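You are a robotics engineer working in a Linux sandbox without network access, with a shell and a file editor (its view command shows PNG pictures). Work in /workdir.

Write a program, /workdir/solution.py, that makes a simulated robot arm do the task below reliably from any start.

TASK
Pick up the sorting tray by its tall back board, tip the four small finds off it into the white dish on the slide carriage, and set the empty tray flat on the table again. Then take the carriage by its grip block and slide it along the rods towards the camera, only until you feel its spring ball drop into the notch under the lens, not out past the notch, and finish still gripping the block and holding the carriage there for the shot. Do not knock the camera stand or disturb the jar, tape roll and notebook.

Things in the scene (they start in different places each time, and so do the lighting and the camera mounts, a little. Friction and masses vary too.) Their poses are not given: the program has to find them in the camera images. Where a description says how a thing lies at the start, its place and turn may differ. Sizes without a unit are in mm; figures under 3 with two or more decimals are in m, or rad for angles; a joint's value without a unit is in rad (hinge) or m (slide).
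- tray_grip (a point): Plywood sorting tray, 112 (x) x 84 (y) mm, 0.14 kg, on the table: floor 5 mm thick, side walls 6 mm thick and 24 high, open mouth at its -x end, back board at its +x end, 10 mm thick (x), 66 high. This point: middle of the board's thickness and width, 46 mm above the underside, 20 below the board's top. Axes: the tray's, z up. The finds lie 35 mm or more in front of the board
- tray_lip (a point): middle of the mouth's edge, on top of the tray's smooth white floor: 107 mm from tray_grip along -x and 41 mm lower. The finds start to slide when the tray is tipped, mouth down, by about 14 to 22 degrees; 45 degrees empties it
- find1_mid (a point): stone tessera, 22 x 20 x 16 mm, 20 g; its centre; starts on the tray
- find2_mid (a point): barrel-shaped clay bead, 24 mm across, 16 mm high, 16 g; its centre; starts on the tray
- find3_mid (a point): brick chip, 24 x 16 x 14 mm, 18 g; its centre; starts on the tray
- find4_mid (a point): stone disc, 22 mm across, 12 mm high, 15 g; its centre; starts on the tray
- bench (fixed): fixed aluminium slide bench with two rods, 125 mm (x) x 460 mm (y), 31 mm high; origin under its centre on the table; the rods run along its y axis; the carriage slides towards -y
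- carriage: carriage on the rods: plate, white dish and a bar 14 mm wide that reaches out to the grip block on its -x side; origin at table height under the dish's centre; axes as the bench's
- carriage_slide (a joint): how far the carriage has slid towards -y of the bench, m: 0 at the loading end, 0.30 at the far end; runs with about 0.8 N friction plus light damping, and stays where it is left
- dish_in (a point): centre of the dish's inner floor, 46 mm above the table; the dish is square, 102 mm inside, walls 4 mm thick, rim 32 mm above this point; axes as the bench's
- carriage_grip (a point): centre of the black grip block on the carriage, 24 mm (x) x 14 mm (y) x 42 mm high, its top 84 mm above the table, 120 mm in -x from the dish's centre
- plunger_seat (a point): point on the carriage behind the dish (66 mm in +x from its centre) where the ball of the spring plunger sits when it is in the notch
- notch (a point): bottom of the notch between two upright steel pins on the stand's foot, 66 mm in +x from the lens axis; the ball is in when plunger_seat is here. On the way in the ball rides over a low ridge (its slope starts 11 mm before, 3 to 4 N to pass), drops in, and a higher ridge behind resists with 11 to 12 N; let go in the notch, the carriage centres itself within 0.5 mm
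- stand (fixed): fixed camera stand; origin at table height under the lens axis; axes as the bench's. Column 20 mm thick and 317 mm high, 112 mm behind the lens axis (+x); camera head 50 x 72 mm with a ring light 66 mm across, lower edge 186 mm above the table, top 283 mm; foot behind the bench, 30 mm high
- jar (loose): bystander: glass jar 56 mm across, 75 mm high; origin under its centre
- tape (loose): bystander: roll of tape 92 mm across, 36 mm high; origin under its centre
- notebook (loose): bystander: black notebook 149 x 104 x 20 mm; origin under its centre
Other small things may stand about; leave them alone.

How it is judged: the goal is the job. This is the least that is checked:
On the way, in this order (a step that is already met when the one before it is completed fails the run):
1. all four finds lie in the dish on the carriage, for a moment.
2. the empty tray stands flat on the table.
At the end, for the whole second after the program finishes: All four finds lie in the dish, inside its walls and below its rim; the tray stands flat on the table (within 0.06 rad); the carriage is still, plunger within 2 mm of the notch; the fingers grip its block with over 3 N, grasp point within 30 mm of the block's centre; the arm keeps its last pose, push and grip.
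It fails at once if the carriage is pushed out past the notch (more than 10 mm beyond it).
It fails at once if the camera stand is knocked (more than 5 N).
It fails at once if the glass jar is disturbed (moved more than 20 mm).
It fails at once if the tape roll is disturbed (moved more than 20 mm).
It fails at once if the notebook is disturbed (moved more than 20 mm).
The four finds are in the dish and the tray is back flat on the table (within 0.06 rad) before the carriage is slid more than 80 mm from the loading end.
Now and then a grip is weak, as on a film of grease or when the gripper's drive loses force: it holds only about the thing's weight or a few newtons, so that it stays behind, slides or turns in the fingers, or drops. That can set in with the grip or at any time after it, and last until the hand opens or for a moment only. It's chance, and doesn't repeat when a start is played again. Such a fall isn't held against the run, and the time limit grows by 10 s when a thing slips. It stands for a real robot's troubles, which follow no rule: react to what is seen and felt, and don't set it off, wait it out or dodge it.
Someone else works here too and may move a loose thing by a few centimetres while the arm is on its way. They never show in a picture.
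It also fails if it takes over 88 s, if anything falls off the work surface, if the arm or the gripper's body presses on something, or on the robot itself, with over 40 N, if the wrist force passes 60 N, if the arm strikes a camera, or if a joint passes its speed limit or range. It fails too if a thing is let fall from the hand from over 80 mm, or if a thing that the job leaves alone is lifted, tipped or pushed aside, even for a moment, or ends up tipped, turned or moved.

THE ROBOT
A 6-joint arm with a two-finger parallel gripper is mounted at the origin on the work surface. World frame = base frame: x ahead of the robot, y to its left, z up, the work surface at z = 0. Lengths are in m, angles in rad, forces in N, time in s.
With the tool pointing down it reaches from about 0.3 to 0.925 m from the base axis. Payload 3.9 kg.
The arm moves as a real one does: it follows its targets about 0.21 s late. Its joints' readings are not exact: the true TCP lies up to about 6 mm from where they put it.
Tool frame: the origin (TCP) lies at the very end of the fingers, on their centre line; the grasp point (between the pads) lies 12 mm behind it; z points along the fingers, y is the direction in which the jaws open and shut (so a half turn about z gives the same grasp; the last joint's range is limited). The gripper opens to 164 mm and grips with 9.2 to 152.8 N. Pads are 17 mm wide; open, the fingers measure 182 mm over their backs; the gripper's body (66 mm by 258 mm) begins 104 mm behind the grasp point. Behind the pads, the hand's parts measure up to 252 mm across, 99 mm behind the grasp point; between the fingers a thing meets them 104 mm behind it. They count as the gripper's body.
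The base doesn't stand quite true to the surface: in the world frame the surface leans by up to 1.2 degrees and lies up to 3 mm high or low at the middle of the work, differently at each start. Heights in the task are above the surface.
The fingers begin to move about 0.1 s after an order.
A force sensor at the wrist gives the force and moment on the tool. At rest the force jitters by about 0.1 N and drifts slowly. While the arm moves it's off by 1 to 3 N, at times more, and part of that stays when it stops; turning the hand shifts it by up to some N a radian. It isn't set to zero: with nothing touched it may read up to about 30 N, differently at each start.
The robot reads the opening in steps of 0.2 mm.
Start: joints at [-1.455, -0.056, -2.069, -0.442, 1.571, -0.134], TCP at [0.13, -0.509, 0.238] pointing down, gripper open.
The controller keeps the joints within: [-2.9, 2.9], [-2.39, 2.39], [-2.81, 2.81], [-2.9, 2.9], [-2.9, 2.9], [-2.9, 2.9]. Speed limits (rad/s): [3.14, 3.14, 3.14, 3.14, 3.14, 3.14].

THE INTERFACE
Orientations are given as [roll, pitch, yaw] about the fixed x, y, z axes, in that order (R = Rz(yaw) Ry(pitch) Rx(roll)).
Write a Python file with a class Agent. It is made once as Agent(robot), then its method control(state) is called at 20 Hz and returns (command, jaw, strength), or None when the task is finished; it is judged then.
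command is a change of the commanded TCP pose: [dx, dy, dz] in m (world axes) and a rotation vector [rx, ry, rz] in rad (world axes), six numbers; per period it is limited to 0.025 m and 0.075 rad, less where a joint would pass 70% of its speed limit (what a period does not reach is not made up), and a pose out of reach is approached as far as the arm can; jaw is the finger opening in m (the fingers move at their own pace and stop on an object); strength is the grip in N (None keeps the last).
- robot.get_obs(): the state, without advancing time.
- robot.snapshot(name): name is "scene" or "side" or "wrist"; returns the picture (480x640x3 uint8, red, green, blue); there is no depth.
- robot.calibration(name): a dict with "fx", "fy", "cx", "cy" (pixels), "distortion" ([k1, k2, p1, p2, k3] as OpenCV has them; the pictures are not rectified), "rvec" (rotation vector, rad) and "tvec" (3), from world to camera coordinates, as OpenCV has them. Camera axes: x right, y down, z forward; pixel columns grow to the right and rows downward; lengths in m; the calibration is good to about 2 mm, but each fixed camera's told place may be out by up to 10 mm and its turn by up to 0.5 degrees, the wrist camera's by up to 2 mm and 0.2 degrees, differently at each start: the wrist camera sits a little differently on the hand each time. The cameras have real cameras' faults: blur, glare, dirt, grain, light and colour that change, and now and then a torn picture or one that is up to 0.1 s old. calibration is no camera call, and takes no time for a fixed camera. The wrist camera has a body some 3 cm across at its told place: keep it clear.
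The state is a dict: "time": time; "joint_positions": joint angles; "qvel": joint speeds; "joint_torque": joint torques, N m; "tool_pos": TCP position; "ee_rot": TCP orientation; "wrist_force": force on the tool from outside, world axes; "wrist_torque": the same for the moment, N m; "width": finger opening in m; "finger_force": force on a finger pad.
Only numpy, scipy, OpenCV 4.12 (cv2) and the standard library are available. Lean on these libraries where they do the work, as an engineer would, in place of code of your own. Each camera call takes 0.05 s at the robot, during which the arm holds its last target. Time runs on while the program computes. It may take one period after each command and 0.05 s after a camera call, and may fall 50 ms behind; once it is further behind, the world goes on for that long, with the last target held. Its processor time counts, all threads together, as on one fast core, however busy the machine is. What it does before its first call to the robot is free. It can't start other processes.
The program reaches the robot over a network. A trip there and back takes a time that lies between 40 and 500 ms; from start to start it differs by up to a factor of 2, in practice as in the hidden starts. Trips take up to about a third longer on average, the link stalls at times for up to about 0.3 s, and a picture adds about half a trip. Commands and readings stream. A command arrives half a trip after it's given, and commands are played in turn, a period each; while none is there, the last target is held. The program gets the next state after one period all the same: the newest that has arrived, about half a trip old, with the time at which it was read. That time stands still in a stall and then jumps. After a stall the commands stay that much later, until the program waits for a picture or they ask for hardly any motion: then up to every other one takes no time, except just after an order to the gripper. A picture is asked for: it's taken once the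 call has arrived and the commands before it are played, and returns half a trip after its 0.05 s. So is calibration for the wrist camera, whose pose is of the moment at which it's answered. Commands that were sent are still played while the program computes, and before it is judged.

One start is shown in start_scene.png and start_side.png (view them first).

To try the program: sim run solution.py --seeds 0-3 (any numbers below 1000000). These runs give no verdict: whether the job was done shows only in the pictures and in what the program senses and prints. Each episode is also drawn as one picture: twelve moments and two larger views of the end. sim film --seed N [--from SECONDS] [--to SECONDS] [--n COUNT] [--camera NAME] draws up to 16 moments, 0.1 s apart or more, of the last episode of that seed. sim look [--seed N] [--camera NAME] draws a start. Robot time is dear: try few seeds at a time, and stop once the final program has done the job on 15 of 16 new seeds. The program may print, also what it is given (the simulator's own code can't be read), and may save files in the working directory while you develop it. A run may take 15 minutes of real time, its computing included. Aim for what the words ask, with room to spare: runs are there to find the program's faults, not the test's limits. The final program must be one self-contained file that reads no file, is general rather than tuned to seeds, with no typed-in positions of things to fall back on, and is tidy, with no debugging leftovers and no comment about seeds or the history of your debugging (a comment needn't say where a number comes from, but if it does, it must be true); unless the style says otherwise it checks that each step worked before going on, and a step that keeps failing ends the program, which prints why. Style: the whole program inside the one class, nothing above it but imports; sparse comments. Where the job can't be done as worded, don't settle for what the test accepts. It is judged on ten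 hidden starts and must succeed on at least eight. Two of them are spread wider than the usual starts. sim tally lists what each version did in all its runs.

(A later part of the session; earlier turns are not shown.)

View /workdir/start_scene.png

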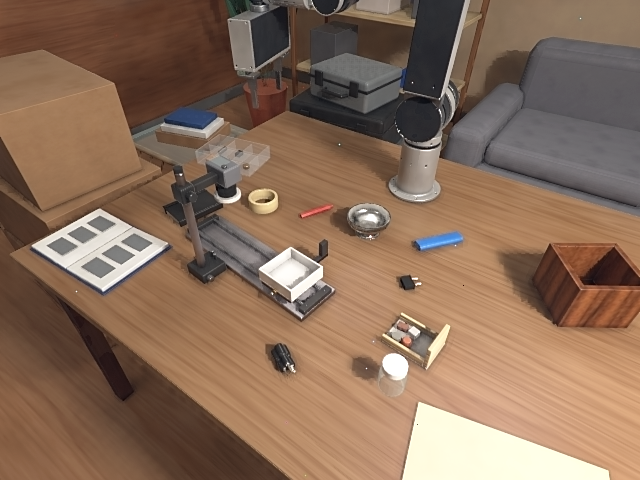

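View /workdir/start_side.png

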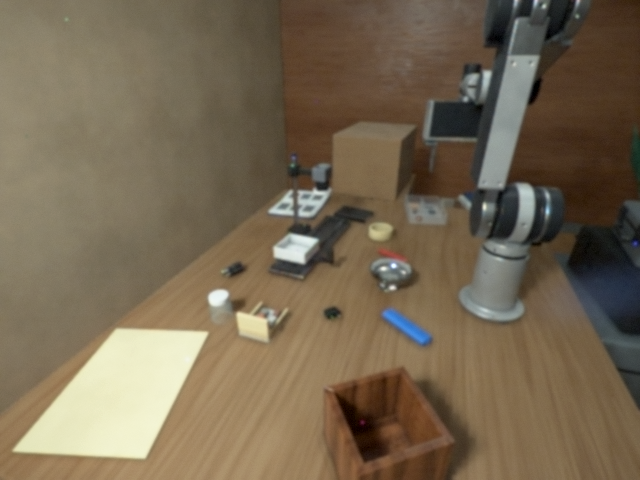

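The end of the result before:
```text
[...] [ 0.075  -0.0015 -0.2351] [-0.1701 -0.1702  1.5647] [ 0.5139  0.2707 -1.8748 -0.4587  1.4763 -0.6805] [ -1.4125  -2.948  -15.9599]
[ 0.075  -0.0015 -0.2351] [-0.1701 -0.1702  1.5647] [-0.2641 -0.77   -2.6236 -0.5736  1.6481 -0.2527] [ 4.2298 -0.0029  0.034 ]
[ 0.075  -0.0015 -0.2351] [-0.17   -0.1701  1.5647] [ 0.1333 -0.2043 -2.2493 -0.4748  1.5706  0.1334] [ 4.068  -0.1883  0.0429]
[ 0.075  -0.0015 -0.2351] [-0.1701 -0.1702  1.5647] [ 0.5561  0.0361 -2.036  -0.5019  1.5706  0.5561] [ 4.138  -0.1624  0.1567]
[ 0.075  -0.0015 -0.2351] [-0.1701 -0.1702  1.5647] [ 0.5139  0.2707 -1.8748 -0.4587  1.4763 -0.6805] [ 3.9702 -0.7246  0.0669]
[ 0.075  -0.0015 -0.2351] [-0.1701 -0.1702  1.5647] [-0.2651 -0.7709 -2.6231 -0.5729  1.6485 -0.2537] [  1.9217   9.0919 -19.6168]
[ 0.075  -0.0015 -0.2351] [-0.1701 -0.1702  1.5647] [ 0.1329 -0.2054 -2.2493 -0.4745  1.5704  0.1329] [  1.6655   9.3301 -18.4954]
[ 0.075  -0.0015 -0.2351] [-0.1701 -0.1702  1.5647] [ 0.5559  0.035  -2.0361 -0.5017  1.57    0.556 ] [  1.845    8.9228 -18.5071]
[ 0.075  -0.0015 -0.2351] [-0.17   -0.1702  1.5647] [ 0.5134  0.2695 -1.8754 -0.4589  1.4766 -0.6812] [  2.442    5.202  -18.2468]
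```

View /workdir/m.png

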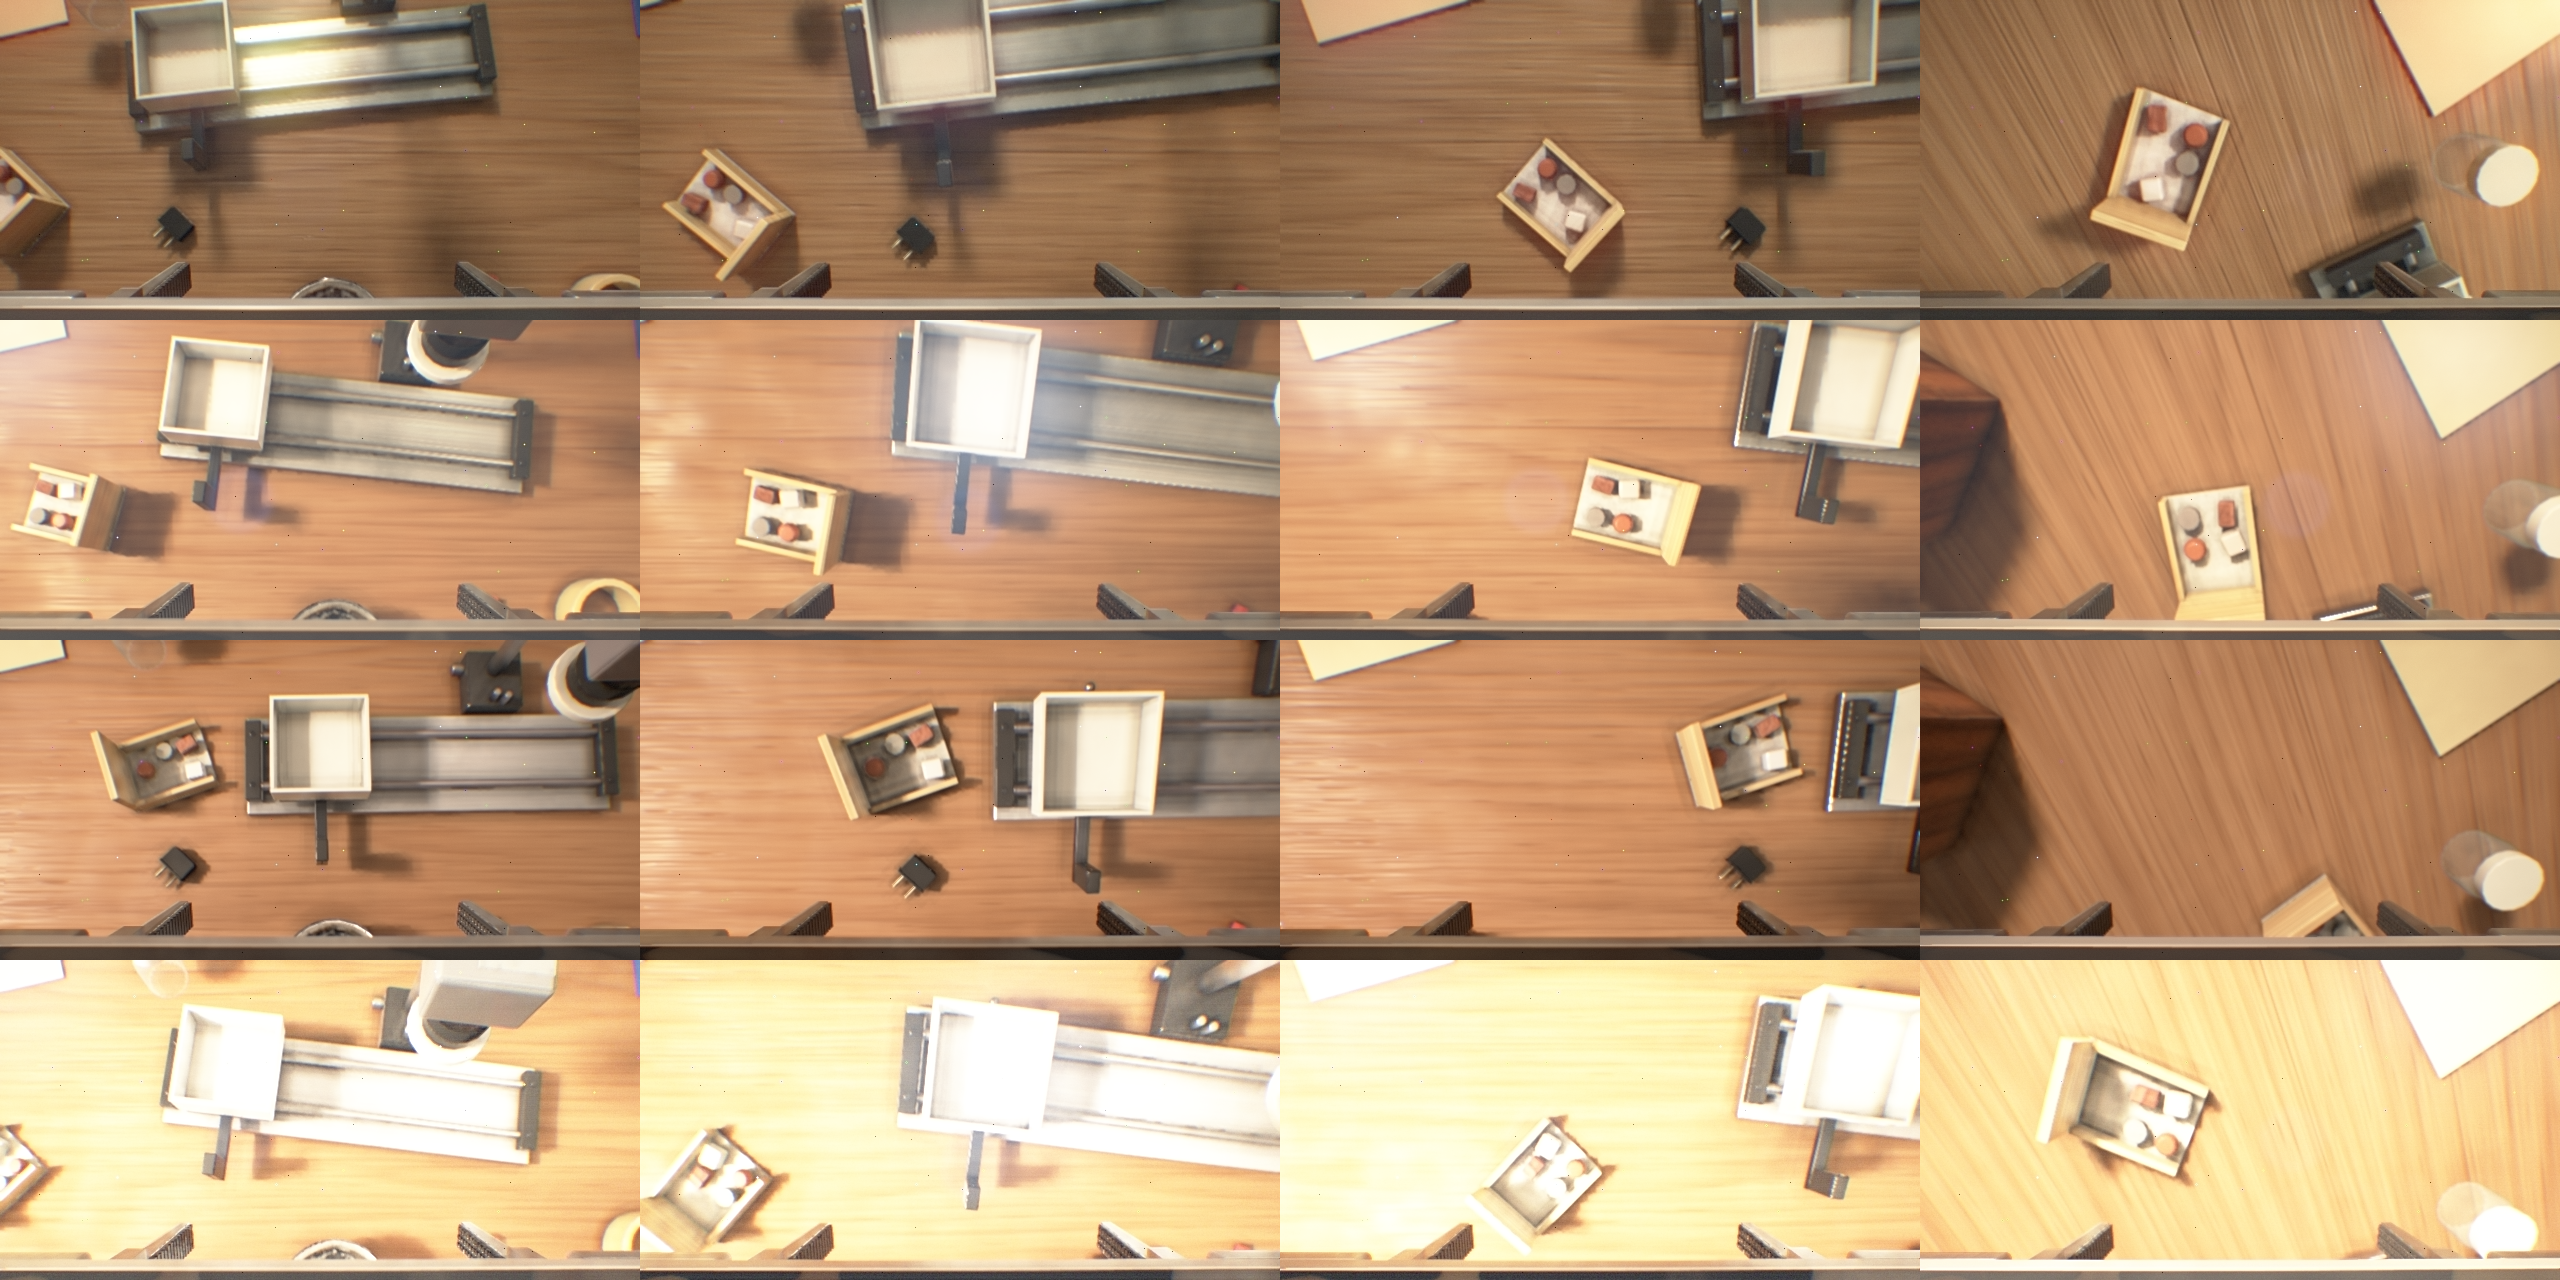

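```bash
cd /workdir; cat > kin.py <<'E'
import numpy as np,pickle,glob
from scipy.spatial.transform import Rotation as R
import itertools
np.set_printoptions(precision=4,suppress=True,linewidth=150)
P,L=pickle.load(open('d/p1_426.pkl','rb'))
Q=np.array([l[0]['joint_positions'] for l in L]);X=np.array([l[0]['tool_pos'] for l in L]);RR=R.from_euler('xyz',[l[0]['ee_rot'] for l in L])
ax=[s*np.eye(3)[i] for i in range(3) for s in (1,-1)]
out=[]
for a in itertools.product([4],[2,3],[2,3],[2,3],[0,1,4,5],range(6)):
    F=[R.identity(len(Q))]
    for j in range(6): F.append(F[-1]*R.from_rotvec(Q[:,j:j+1]*ax[a[j]]))
    M=F[-1].inv()*RR; e=(M*M[0].inv()).magnitude().max()
    if e<.01:
        A=np.concatenate([f.as_matrix() for f in F],axis=2).reshape(-1,21)
        x,*_=np.linalg.lstsq(A,X.ravel(),rcond=1e-4); print(a,e,np.abs(A@x-X.ravel()).max())
        if np.abs(A@x-X.ravel()).max()<1e-3: print(x.reshape(-1,3),M[0].as_matrix())
E
python3 kin.py
```

View /workdir/pics/film_5_3.png

```text
(4, 2, 3, 2, 4, 3) 8.93367432221519e-16 8.326672684688674e-16
[[ 0.     -0.      0.1368]
 [-0.      0.0176  0.1368]
 [ 0.      0.0176  0.423 ]
 [ 0.      0.0176  0.3556]
 [ 0.      0.0176  0.1113]
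 [-0.     -0.1526  0.1113]
 [-0.     -0.1526 -0.    ]] [[ 0. -1.  0.]
 [-0. -0. -1.]
 [ 1.  0. -0.]]
```

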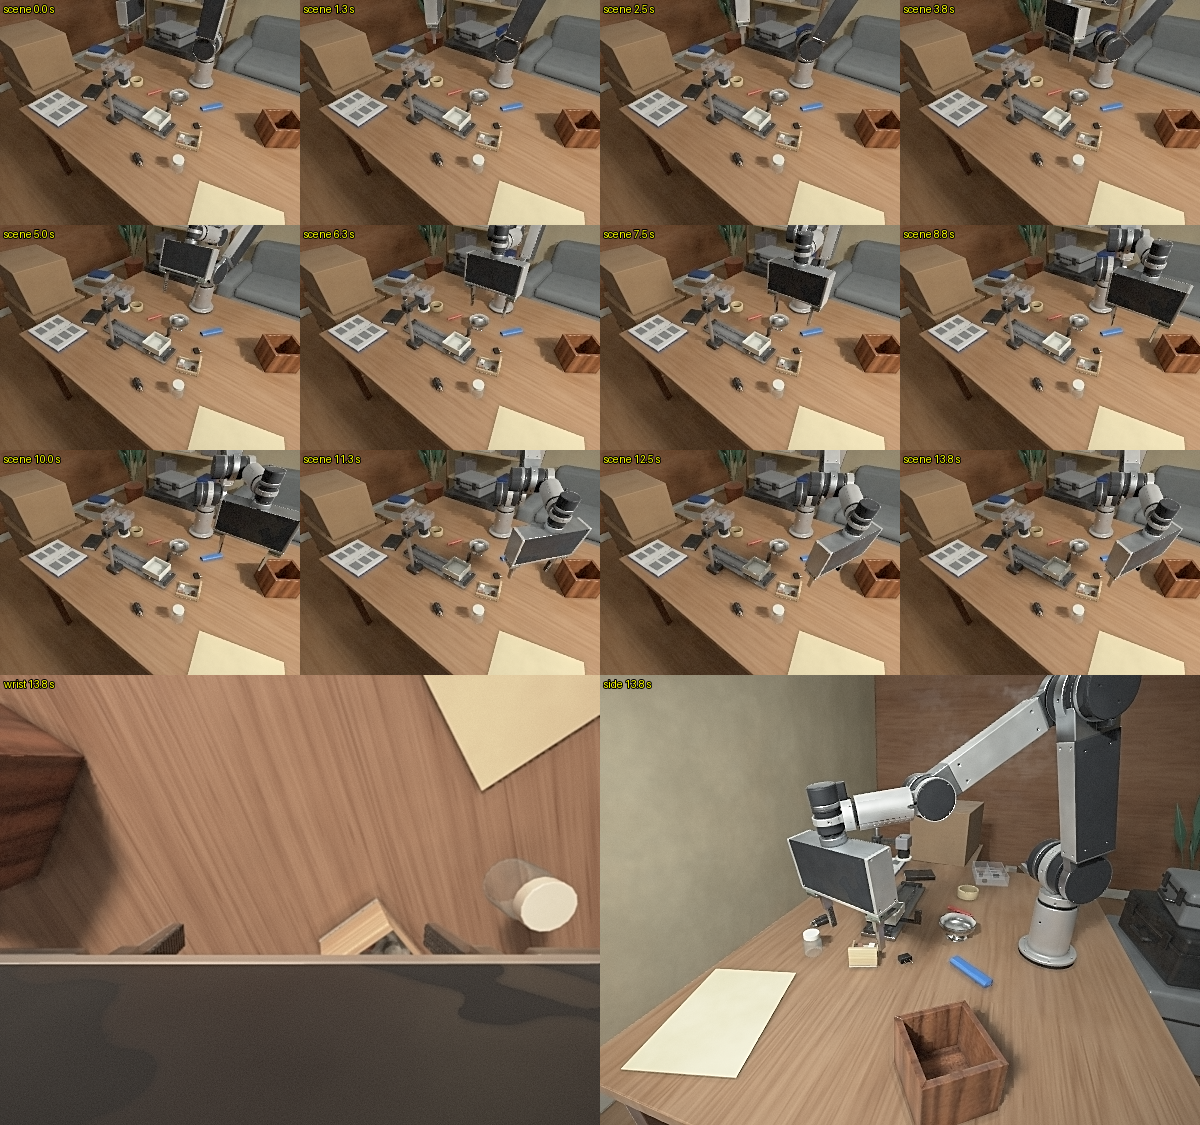

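```bash
cd /workdir; cat > vis.py <<'E'
import itertools
from types import SimpleNamespace

import cv2
import numpy as np
from scipy.ndimage import map_coordinates
from scipy.optimize import least_squares
from scipy.spatial.transform import Rotation


class Agent:
    # Shapes are boxes [x0, x1, y0, y1, z0, z1] in metres, z from the table.
    TRAY = np.array([[-107, -5, -36, 36, 0, 5], [-107, -5, 36, 42, 0, 24],
                     [-107, -5, -42, -36, 0, 24], [-5, 5, -42, 42, 0, 66]]) / 1000
    CARRIAGE = np.array([[-51, 51, -51, 51, 42, 46], [-55, -51, -55, 55, 42, 78],
                         [51, 55, -55, 55, 42, 78], [-51, 51, -55, -51, 42, 78],
                         [-51, 51, 51, 55, 42, 78], [-132, -108, -7, 7, 42, 84],
                         [-132, -55, -7, 7, 34, 42]]) / 1000

    # ---------------------------------------------------------------- geometry

    @staticmethod
    def pose(position=(0, 0, 0), yaw=0.0, pitch=0.0, roll=0.0):
        T = np.eye(4)
        T[:3, :3] = Rotation.from_euler("xyz", [roll, pitch, yaw]).as_matrix()
        T[:3, 3] = position
        return T

    @staticmethod
    def apply(T, points):
        return np.asarray(points) @ T[:3, :3].T + T[:3, 3]

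    @staticmethod
    def nudged(T, step):
        out = T.copy()
        out[:3, 3] += step[:3]
        if len(step) > 3:
            out[:3, :3] = cv2.Rodrigues(np.asarray(step[3:], float))[0] @ T[:3, :3]
        return out

    @staticmethod
    def difference(goal, T):
        turn = Rotation.from_matrix(goal[:3, :3] @ T[:3, :3].T).as_rotvec()
        return np.r_[goal[:3, 3] - T[:3, 3], turn]

    @staticmethod
    def yaw_of(T):
        return np.arctan2(T[1, 0], T[0, 0])

    @staticmethod
    def wrap(angle):
        return (angle + np.pi) % (2 * np.pi) - np.pi

    # ------------------------------------------------------------------ vision

    def make_view(self, name, picture, cal):
        K = np.array([[cal["fx"], 0, cal["cx"]], [0, cal["fy"], cal["cy"]], [0, 0, 1]])
        median = cv2.medianBlur(picture, 3)
        speckle = cv2.absdiff(picture, median).max(axis=2, keepdims=True) > 70
        rgb = cv2.undistort(np.where(speckle, median, picture), K, np.array(cal["distortion"]))
        rgb = cv2.GaussianBlur(rgb.astype(np.float32), (0, 0), 0.7)
        gx, gy = (cv2.Sobel(rgb, cv2.CV_32F, i, 1 - i, scale=1 / 8) for i in (1, 0))
        tensor = np.dstack([cv2.transform(a * b, np.ones((1, 3))) for a, b in ((gx, gx), (gx, gy), (gy, gy))])
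        rows = 288 if name == "wrist" else 474  # the gripper's body fills the rest
        contrast = 3 + 2 * np.sqrt(np.median(tensor[:rows:4, ::4, 0] + tensor[:rows:4, ::4, 2]))
        T = self.nudged(np.eye(4), np.r_[cal["tvec"], cal["rvec"]])
        return SimpleNamespace(name=name, rgb=rgb, tensor=tensor, contrast=contrast, rows=rows,
                               K=K, T=T, eye=np.linalg.inv(T)[:3, 3])

    def project(self, view, points):
        p = self.apply(view.T, points) @ view.K.T
        return p[..., :2] / np.maximum(p[..., 2:], 1e-3)

    @staticmethod
    def in_frame(view, px):
        return (px[..., 0] > 6) & (px[..., 0] < 634) & (px[..., 1] > 6) & (px[..., 1] < view.rows)

    @staticmethod
    def sample(image, px):
        px = np.ascontiguousarray(px, np.float32)
        return cv2.remap(image, px, None, cv2.INTER_LINEAR)

    @staticmethod
    def outline(boxes, spacing):
        """Points and directions along the creases of a union of boxes."""
        points, axes = [], []
        for box in boxes.reshape(-1, 3, 2):
            for axis, i, j in itertools.product(range(3), (0, 1), (0, 1)):
                count = max(1, round(np.ptp(box[axis]) / spacing))
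                p = np.empty((count, 3))
                p[:, axis] = box[axis, 0] + np.ptp(box[axis]) * (np.arange(count) + 0.5) / count
                p[:, axis - 1], p[:, axis - 2] = box[axis - 1, i], box[axis - 2, j]
                points.append(p)
                axes += [axis] * count
        points, axes = np.vstack(points), np.array(axes)
        unit = np.eye(3)
        filled = 0
        for a, b in itertools.product((-2e-4, 2e-4), repeat=2):
            p = (points + a * unit[axes - 1] + b * unit[axes - 2])[:, None]
            filled += ((p > boxes[:, ::2]) & (p < boxes[:, 1::2])).all(axis=2).any(axis=1)
        return SimpleNamespace(boxes=boxes, points=points[filled % 2 == 1],
                               tangents=unit[axes][filled % 2 == 1])

    @staticmethod
    def hidden(boxes, points, eye):
        ray = (eye - points)[:, None] + 1e-9
        a, b = (boxes[:, ::2] - points[:, None]) / ray, (boxes[:, 1::2] - points[:, None]) / ray
        enter = np.maximum(np.minimum(a, b).max(axis=2), 0)
        return (np.maximum(a, b).min(axis=2) - enter > 2e-4).any(axis=1)

    def visible_edges(self, view, model, T):
        shown = ~self.hidden(model.boxes, model.points, self.apply(np.linalg.inv(T), view.eye))
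        points, tangents = model.points[shown], model.tangents[shown]
        px = self.project(view, self.apply(T, points))
        along = self.project(view, self.apply(T, points + 1e-3 * tangents)) - px
        normal = along[:, ::-1] * [1, -1] / (np.linalg.norm(along, axis=1, keepdims=True) + 1e-9)
        return points, px, normal

    def edge_strength(self, view, px, normal):
        """Colour gradient across and along an edge; px is (points, samples, 2)."""
        xx, xy, yy = np.moveaxis(self.sample(view.tensor, px), 2, 0)
        nx, ny = normal.astype(np.float32).T[..., None]
        across = np.maximum(nx * nx * xx + 2 * nx * ny * xy + ny * ny * yy, 0)
        return np.sqrt(across), np.sqrt(np.maximum(xx + yy - across, 0))

    def edge_match(self, view, px, normal):
        across, along = self.edge_strength(view, px, normal)
        return np.maximum(across - 1.5 * along, 0) / (across + view.contrast) * self.in_frame(view, px)

    def score(self, views, model, T):
        matches = []
        for view in views:
            _, px, normal = self.visible_edges(view, model, T)
            count = max(self.in_frame(view, px).sum(), 0.7 * len(px))
            matches.append(self.edge_match(view, px[:, None], normal).sum() / count)
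        return np.mean(matches)

    def search(self, view, model, T, shifts, turns, keep=3):
        """Best of the poses made by turning the model about its middle and shifting it."""
        middle = self.pose(np.r_[model.points.mean(axis=0)[:2], 0])
        results = []
        for turn in turns:
            turned = T @ middle @ self.pose(yaw=turn) @ np.linalg.inv(middle)
            points, _, normal = self.visible_edges(view, model, turned)
            p = ((self.apply(view.T @ turned, points) @ view.K.T).astype(np.float32)[:, None]
                 + (shifts @ view.T[:3, :3].T @ view.K.T).astype(np.float32))
            match = self.edge_match(view, p[..., :2] / p[..., 2:], normal).mean(axis=0)
            results.append((match.max(), self.nudged(turned, shifts[match.argmax()])))
        return sorted(results, key=lambda r: -r[0])[:keep]

    @staticmethod
    def grid(reach, step):
        ticks = np.arange(-reach, reach + 1e-6, step)
        return np.array([(x, y, 0) for x in ticks for y in ticks if np.hypot(x, y) <= reach * 1.05])

    def refine(self, views, model, start, slack, radii=(4, 3, 2, 1.5)):
        """Pull the model's edges onto the pictures'; slack is the pose's expected error."""
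        step = np.zeros(6)
        for radius in radii:
            offsets = np.arange(-radius, radius + 0.01, 0.25)
            matches = []
            for view in views:
                points, px, normal = self.visible_edges(view, model, self.nudged(start, step))
                line = px[:, None] + offsets[:, None] * normal[:, None]
                across, along = self.edge_strength(view, line, normal)
                strength = cv2.GaussianBlur(np.maximum(across - along, 0), (7, 1), 1.5)
                best = (strength * np.exp(-0.5 * (offsets / (radius + 1)) ** 2)).argmax(axis=1)
                rows = np.arange(len(px))
                weight = strength[rows, best] / (strength[rows, best] + view.contrast)
                weight *= self.in_frame(view, px) & (best > 0) & (best < len(offsets) - 1)
                matches.append((view, points, line[rows, best], normal * weight[:, None]))

            def residuals(x):
                T = self.nudged(start, x)
                e = np.concatenate([((self.project(v, self.apply(T, p)) - goal) * n).sum(axis=1)
                                    for v, p, goal, n in matches])
                return np.r_[e / (1 + (e / 0.7) ** 2) ** 0.35, 1.5 * x / slack]

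            step = least_squares(residuals, step, x_scale=slack, method="lm", ftol=1e-3).x
        return self.nudged(start, step)
E
cat > tools.py <<'E'
import numpy as np,cv2,pickle,glob,time
np.set_printoptions(precision=4,suppress=True,linewidth=160)
def draw(A,v,items,z=3,crop=None,size=None):
    im=cv2.resize(v.rgb.clip(0,255).astype(np.uint8)[...,::-1],None,fx=z,fy=z,interpolation=cv2.INTER_CUBIC); P=[]
    for m,T in items:
        _,px,_=A.visible_edges(v,m,T);P.append(px)
        for p in (px+.5)*z-.5: cv2.circle(im,tuple(int(round(x)) for x in p.clip(-9999,9999)),1,(0,255,0),-1)
    if size:
        P=np.vstack(P);c=(P.min(0)+P.max(0))/2*z
        im=cv2.getRectSubPix(im,size,(float(np.clip(c[0],0,640*z-1)),float(np.clip(c[1],0,480*z-1))))
    return im
E
cat > t1.py <<'E'
from tools import *
from vis import Agent
A=Agent(); rows=[]
tc,tf=A.outline(A.TRAY,.012),A.outline(A.TRAY,.004); cc,cf=A.outline(A.CARRIAGE,.014),A.outline(A.CARRIAGE,.004)
res={}
for f in sorted(glob.glob('d/p1*')):
    P,L=pickle.load(open(f,'rb')); V=[A.make_view(*p[:3]) for p in P]; row=[]
    for c,fi,c0,turns,vs in((tc,tf,[.5,.33,0],np.arange(0,6.28,.13),[4,3]),(cc,cf,[.55,.1,0],np.arange(-.5,.5,.1),[2,3])):
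        t=time.time(); r=A.search(V[0],c,A.pose(c0),A.grid(.15,.004),turns,keep=6); print([round(float(x[0]),2) for x in r],time.time()-t)
        T=A.refine([V[0]],fi,r[0][1],np.array([.02,.02,1e-4,1e-3,1e-3,.2])); print(T[:3,3],A.yaw_of(T),A.score([V[0]],fi,T))
        row.append(draw(A,V[0],[(fi,T)],4,size=(420,500)))
        t=time.time();r=A.search(V[vs[0]],c,T,A.grid(.025,.002),[-.05,0,.05])
        W=[V[i] for i in vs]; T=A.refine(W,fi,r[0][1],np.array([.02,.02,.01,.01,.01,.2])); print(T[:3,3],A.yaw_of(T),T[:3,2],A.score(W,fi,T),time.time()-t)
        row.append(draw(A,W[0],[(fi,T)],3,size=(520,500)))
    res[f]=T
    rows.append(np.hstack(row))
pickle.dump(res,open('d/car.pk','wb'))
cv2.imwrite('m.png',np.vstack(rows))
E
python3 t1.py
```

View /workdir/m.png

```text
[0.5, 0.44, 0.35, 0.34, 0.34, 0.28] 1.3800122737884521
[ 0.4216  0.3588 -0.    ] -2.2945355054392875 0.5603469095112364
[0.4146 0.3575 0.0024] -2.3064845672866934 [ 0.0077 -0.0028  1.    ] 0.5452430219574311 0.04343557357788086
[0.58, 0.43, 0.39, 0.33, 0.24, 0.23] 0.4429633617401123
[ 0.6192  0.1648 -0.    ] 0.10970568235942015 0.600245218572867
[ 0.6119  0.1588 -0.0009] 0.10719330787463964 [ 0.0063 -0.0045  1.    ] 0.42188333256742994 0.07906508445739746
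[0.48, 0.47, 0.34, 0.34, 0.32, 0.31] 1.601940631866455
[0.4494 0.2799 0.    ] -1.7990105583568383 0.5303292761646188
[0.4514 0.2688 0.0047] -1.8100525146158952 [-0.0028 -0.0152  0.9999] 0.5407802728280859 0.05204582214355469
[0.6, 0.45, 0.38, 0.31, 0.27, 0.23] 0.45278215408325195
[0.586  0.1345 0.    ] -0.10336100887239477 0.6161743309039118
[0.5877 0.1204 0.0039] -0.10109572278072013 [-0.0197 -0.0102  0.9998] 0.5314389877891836 0.0726003646850586
[0.43, 0.4, 0.32, 0.31, 0.27, 0.27] 1.605266809463501
[ 0.5293  0.2545 -0.    ] 1.8961791393058827 0.4969550712958916
[0.5285 0.2487 0.0019] 1.9011129228464867 [-0.0109  0.0074  0.9999] 0.5783774157920375 0.04675149917602539
[0.57, 0.45, 0.41, 0.3, 0.3, 0.28] 0.4348411560058594
[0.55   0.0093 0.    ] 0.01460614161289689 0.6101298892526603
[0.5469 0.0019 0.0022] 0.016446403708947555 [-0.0131 -0.0027  0.9999] 0.5666713480882153 0.06789708137512207
[0.35, 0.3, 0.25, 0.24, 0.23, 0.22] 1.601907730102539
[0.3653 0.4584 0.    ] 2.3616157308221943 0.3743899074601538
[0.3911 0.455  0.0083] 2.359688967560468 [-0.0088 -0.0033  1.    ] 0.47999405773532505 0.051568031311035156
[0.46, 0.38, 0.33, 0.25, 0.23, 0.2] 0.39493227005004883
[0.535  0.1036 0.    ] -0.1311521701701359 0.5027715180095754
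[0.5519 0.1044 0.0102] -0.11403609475475962 [-0.0005  0.0041  1.    ] 0.3432508011308183 0.07571625709533691
```

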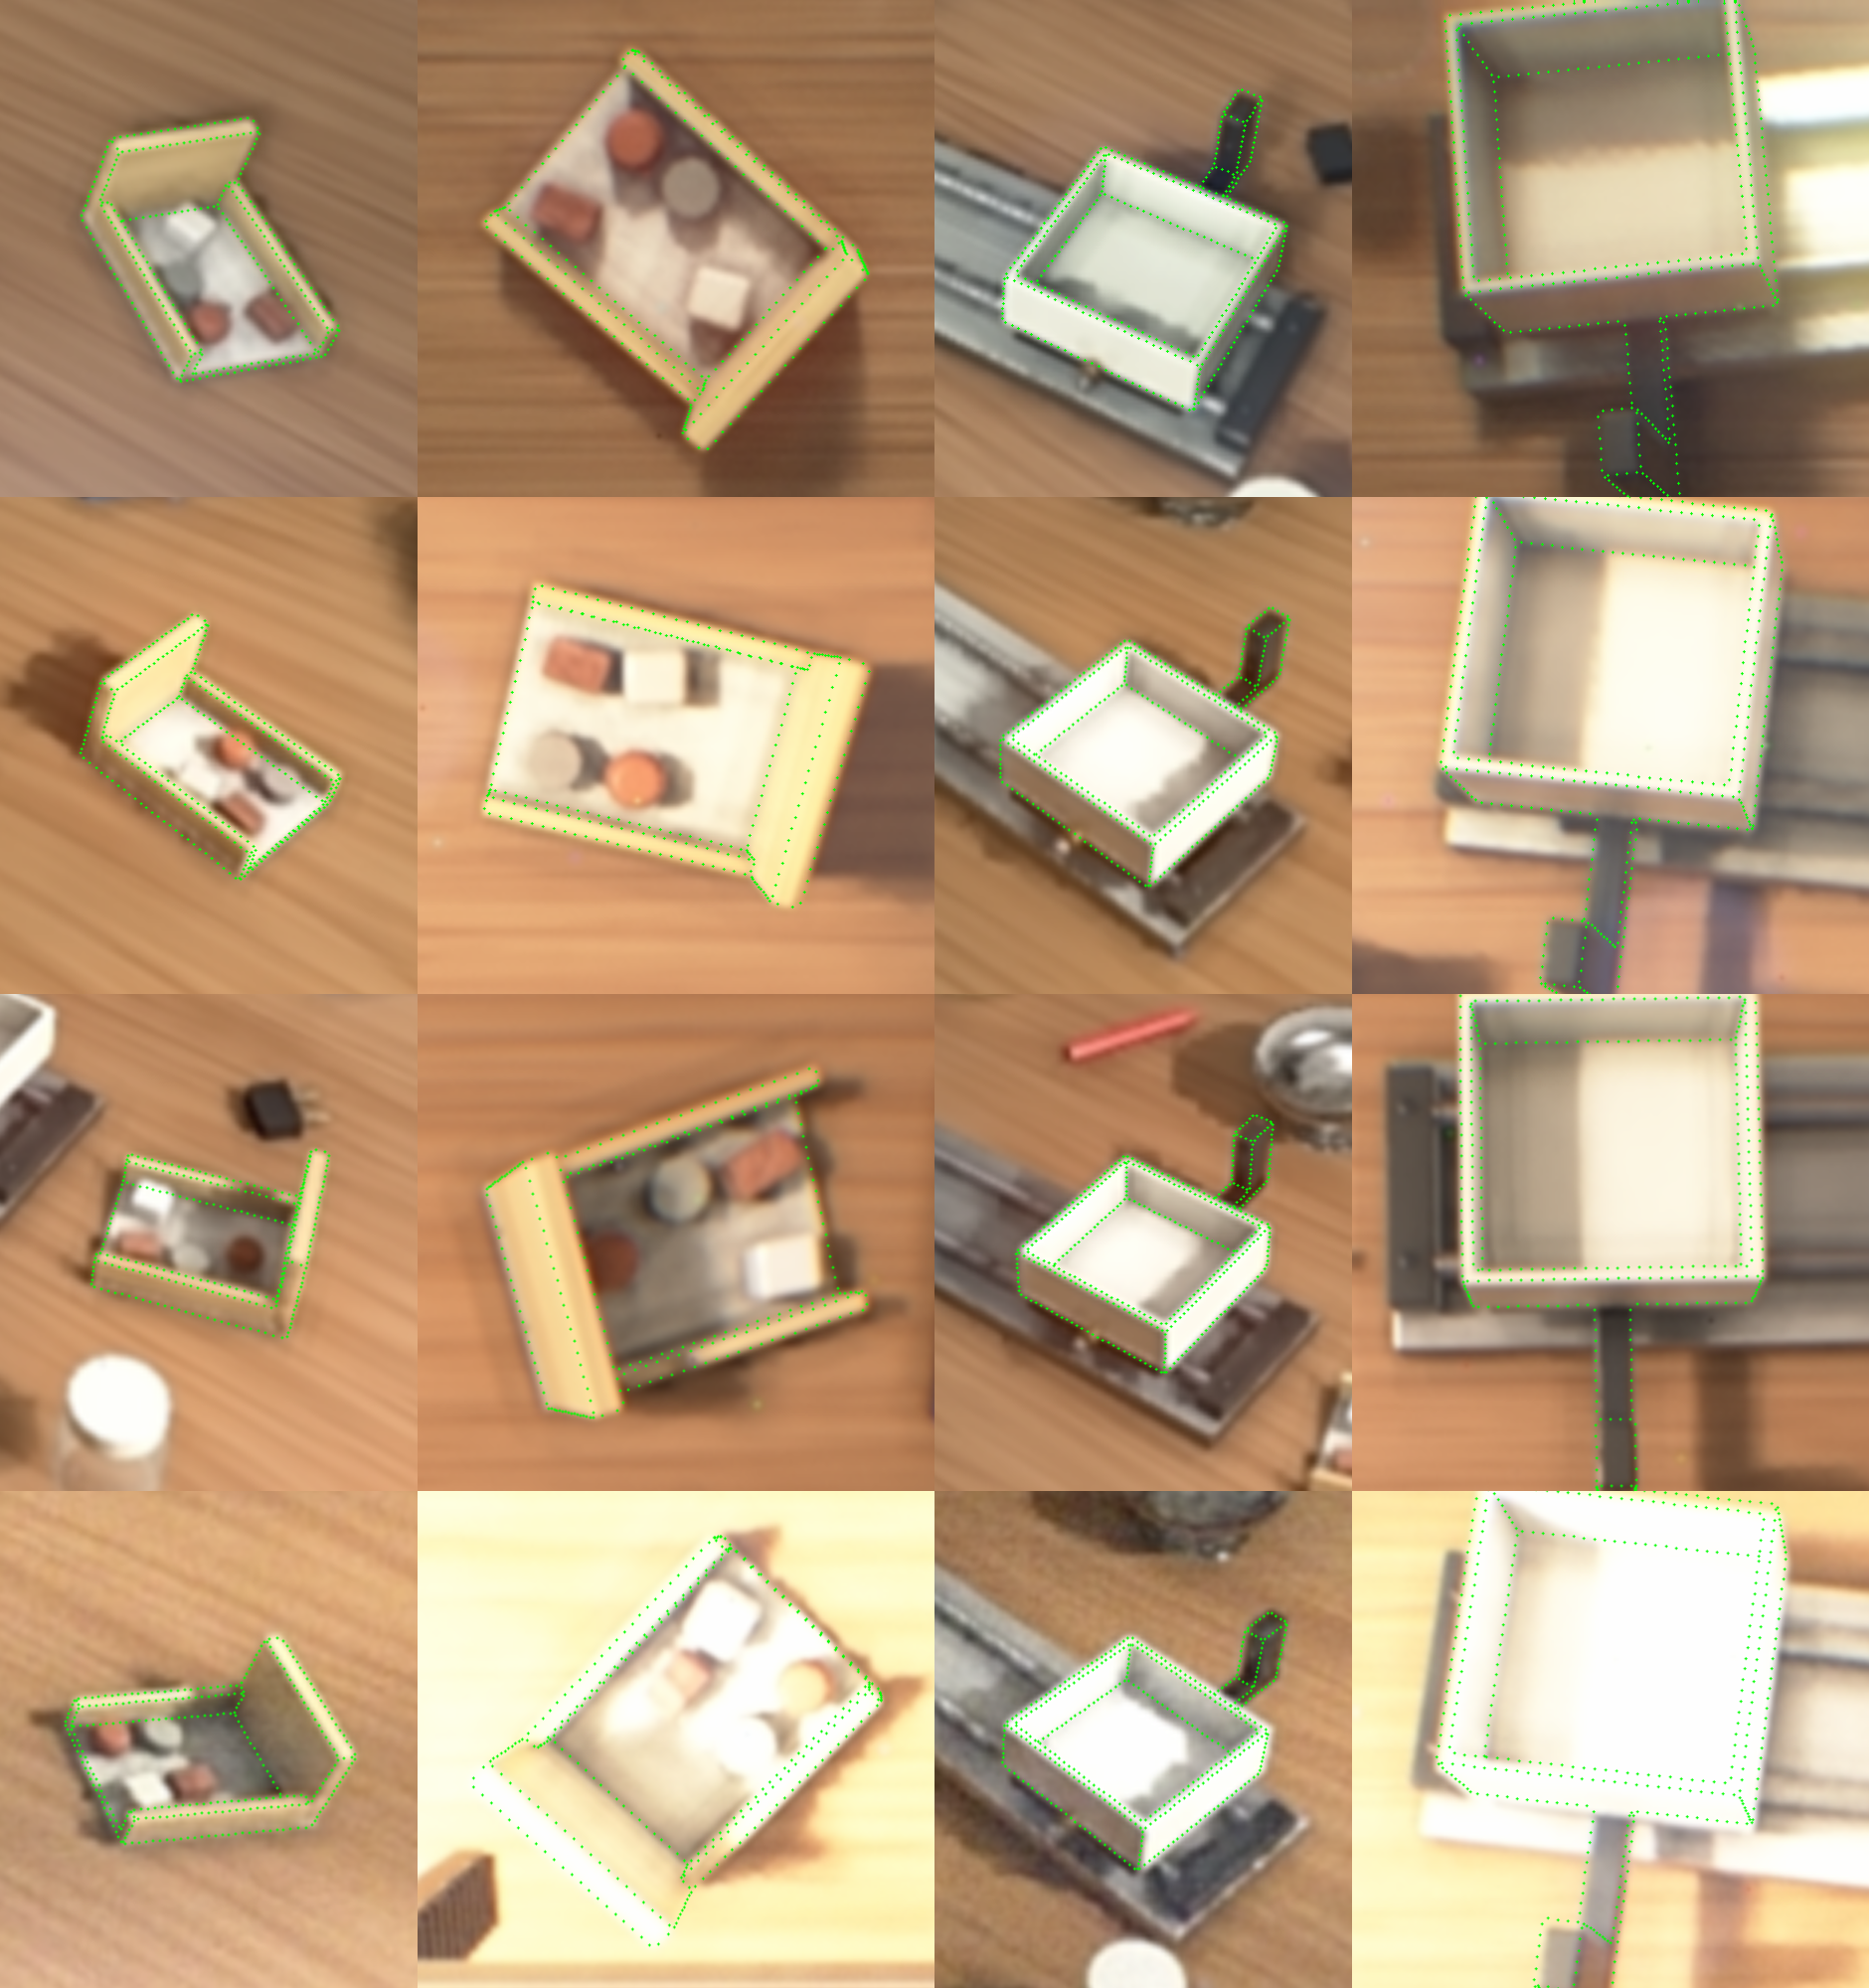

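```bash
cd /workdir; cat > t2.py <<'E'
from tools import *
from vis import Agent
A=Agent(); rows=[]
res=pickle.load(open('d/car.pk','rb'))
def ortho(v,T,z):
    y,x=np.meshgrid(np.arange(120,-400,-.5),np.arange(170,-80,-.5)); p=np.dstack([x,y,x*0+z])/1000
    im=A.sample(v.rgb,A.project(v,A.apply(T,p))).astype(np.uint8)[...,::-1].copy()
    for yy in range(100,-400,-50): u=(120-yy)*2; cv2.line(im,(u,0),(u,500),(0,255,0),1); cv2.putText(im,str(yy),(u,495),0,.5,(0,255,255))
    for xx in range(150,-80,-50): u=(170-xx)*2; cv2.line(im,(0,u),(1040,u),(0,255,0),1); cv2.putText(im,str(xx),(0,u),0,.5,(0,255,255))
    return im
for f in sorted(glob.glob('d/p1*'))[1:]:
    P,L=pickle.load(open(f,'rb')); V=[A.make_view(*p[:3]) for p in P]; T=res[f]
    rows.append(np.hstack([ortho(V[2],T,30),ortho(V[3],T,30)]))
cv2.imwrite('m.png',np.vstack(rows))
E
python3 t2.py
```

View /workdir/m.png

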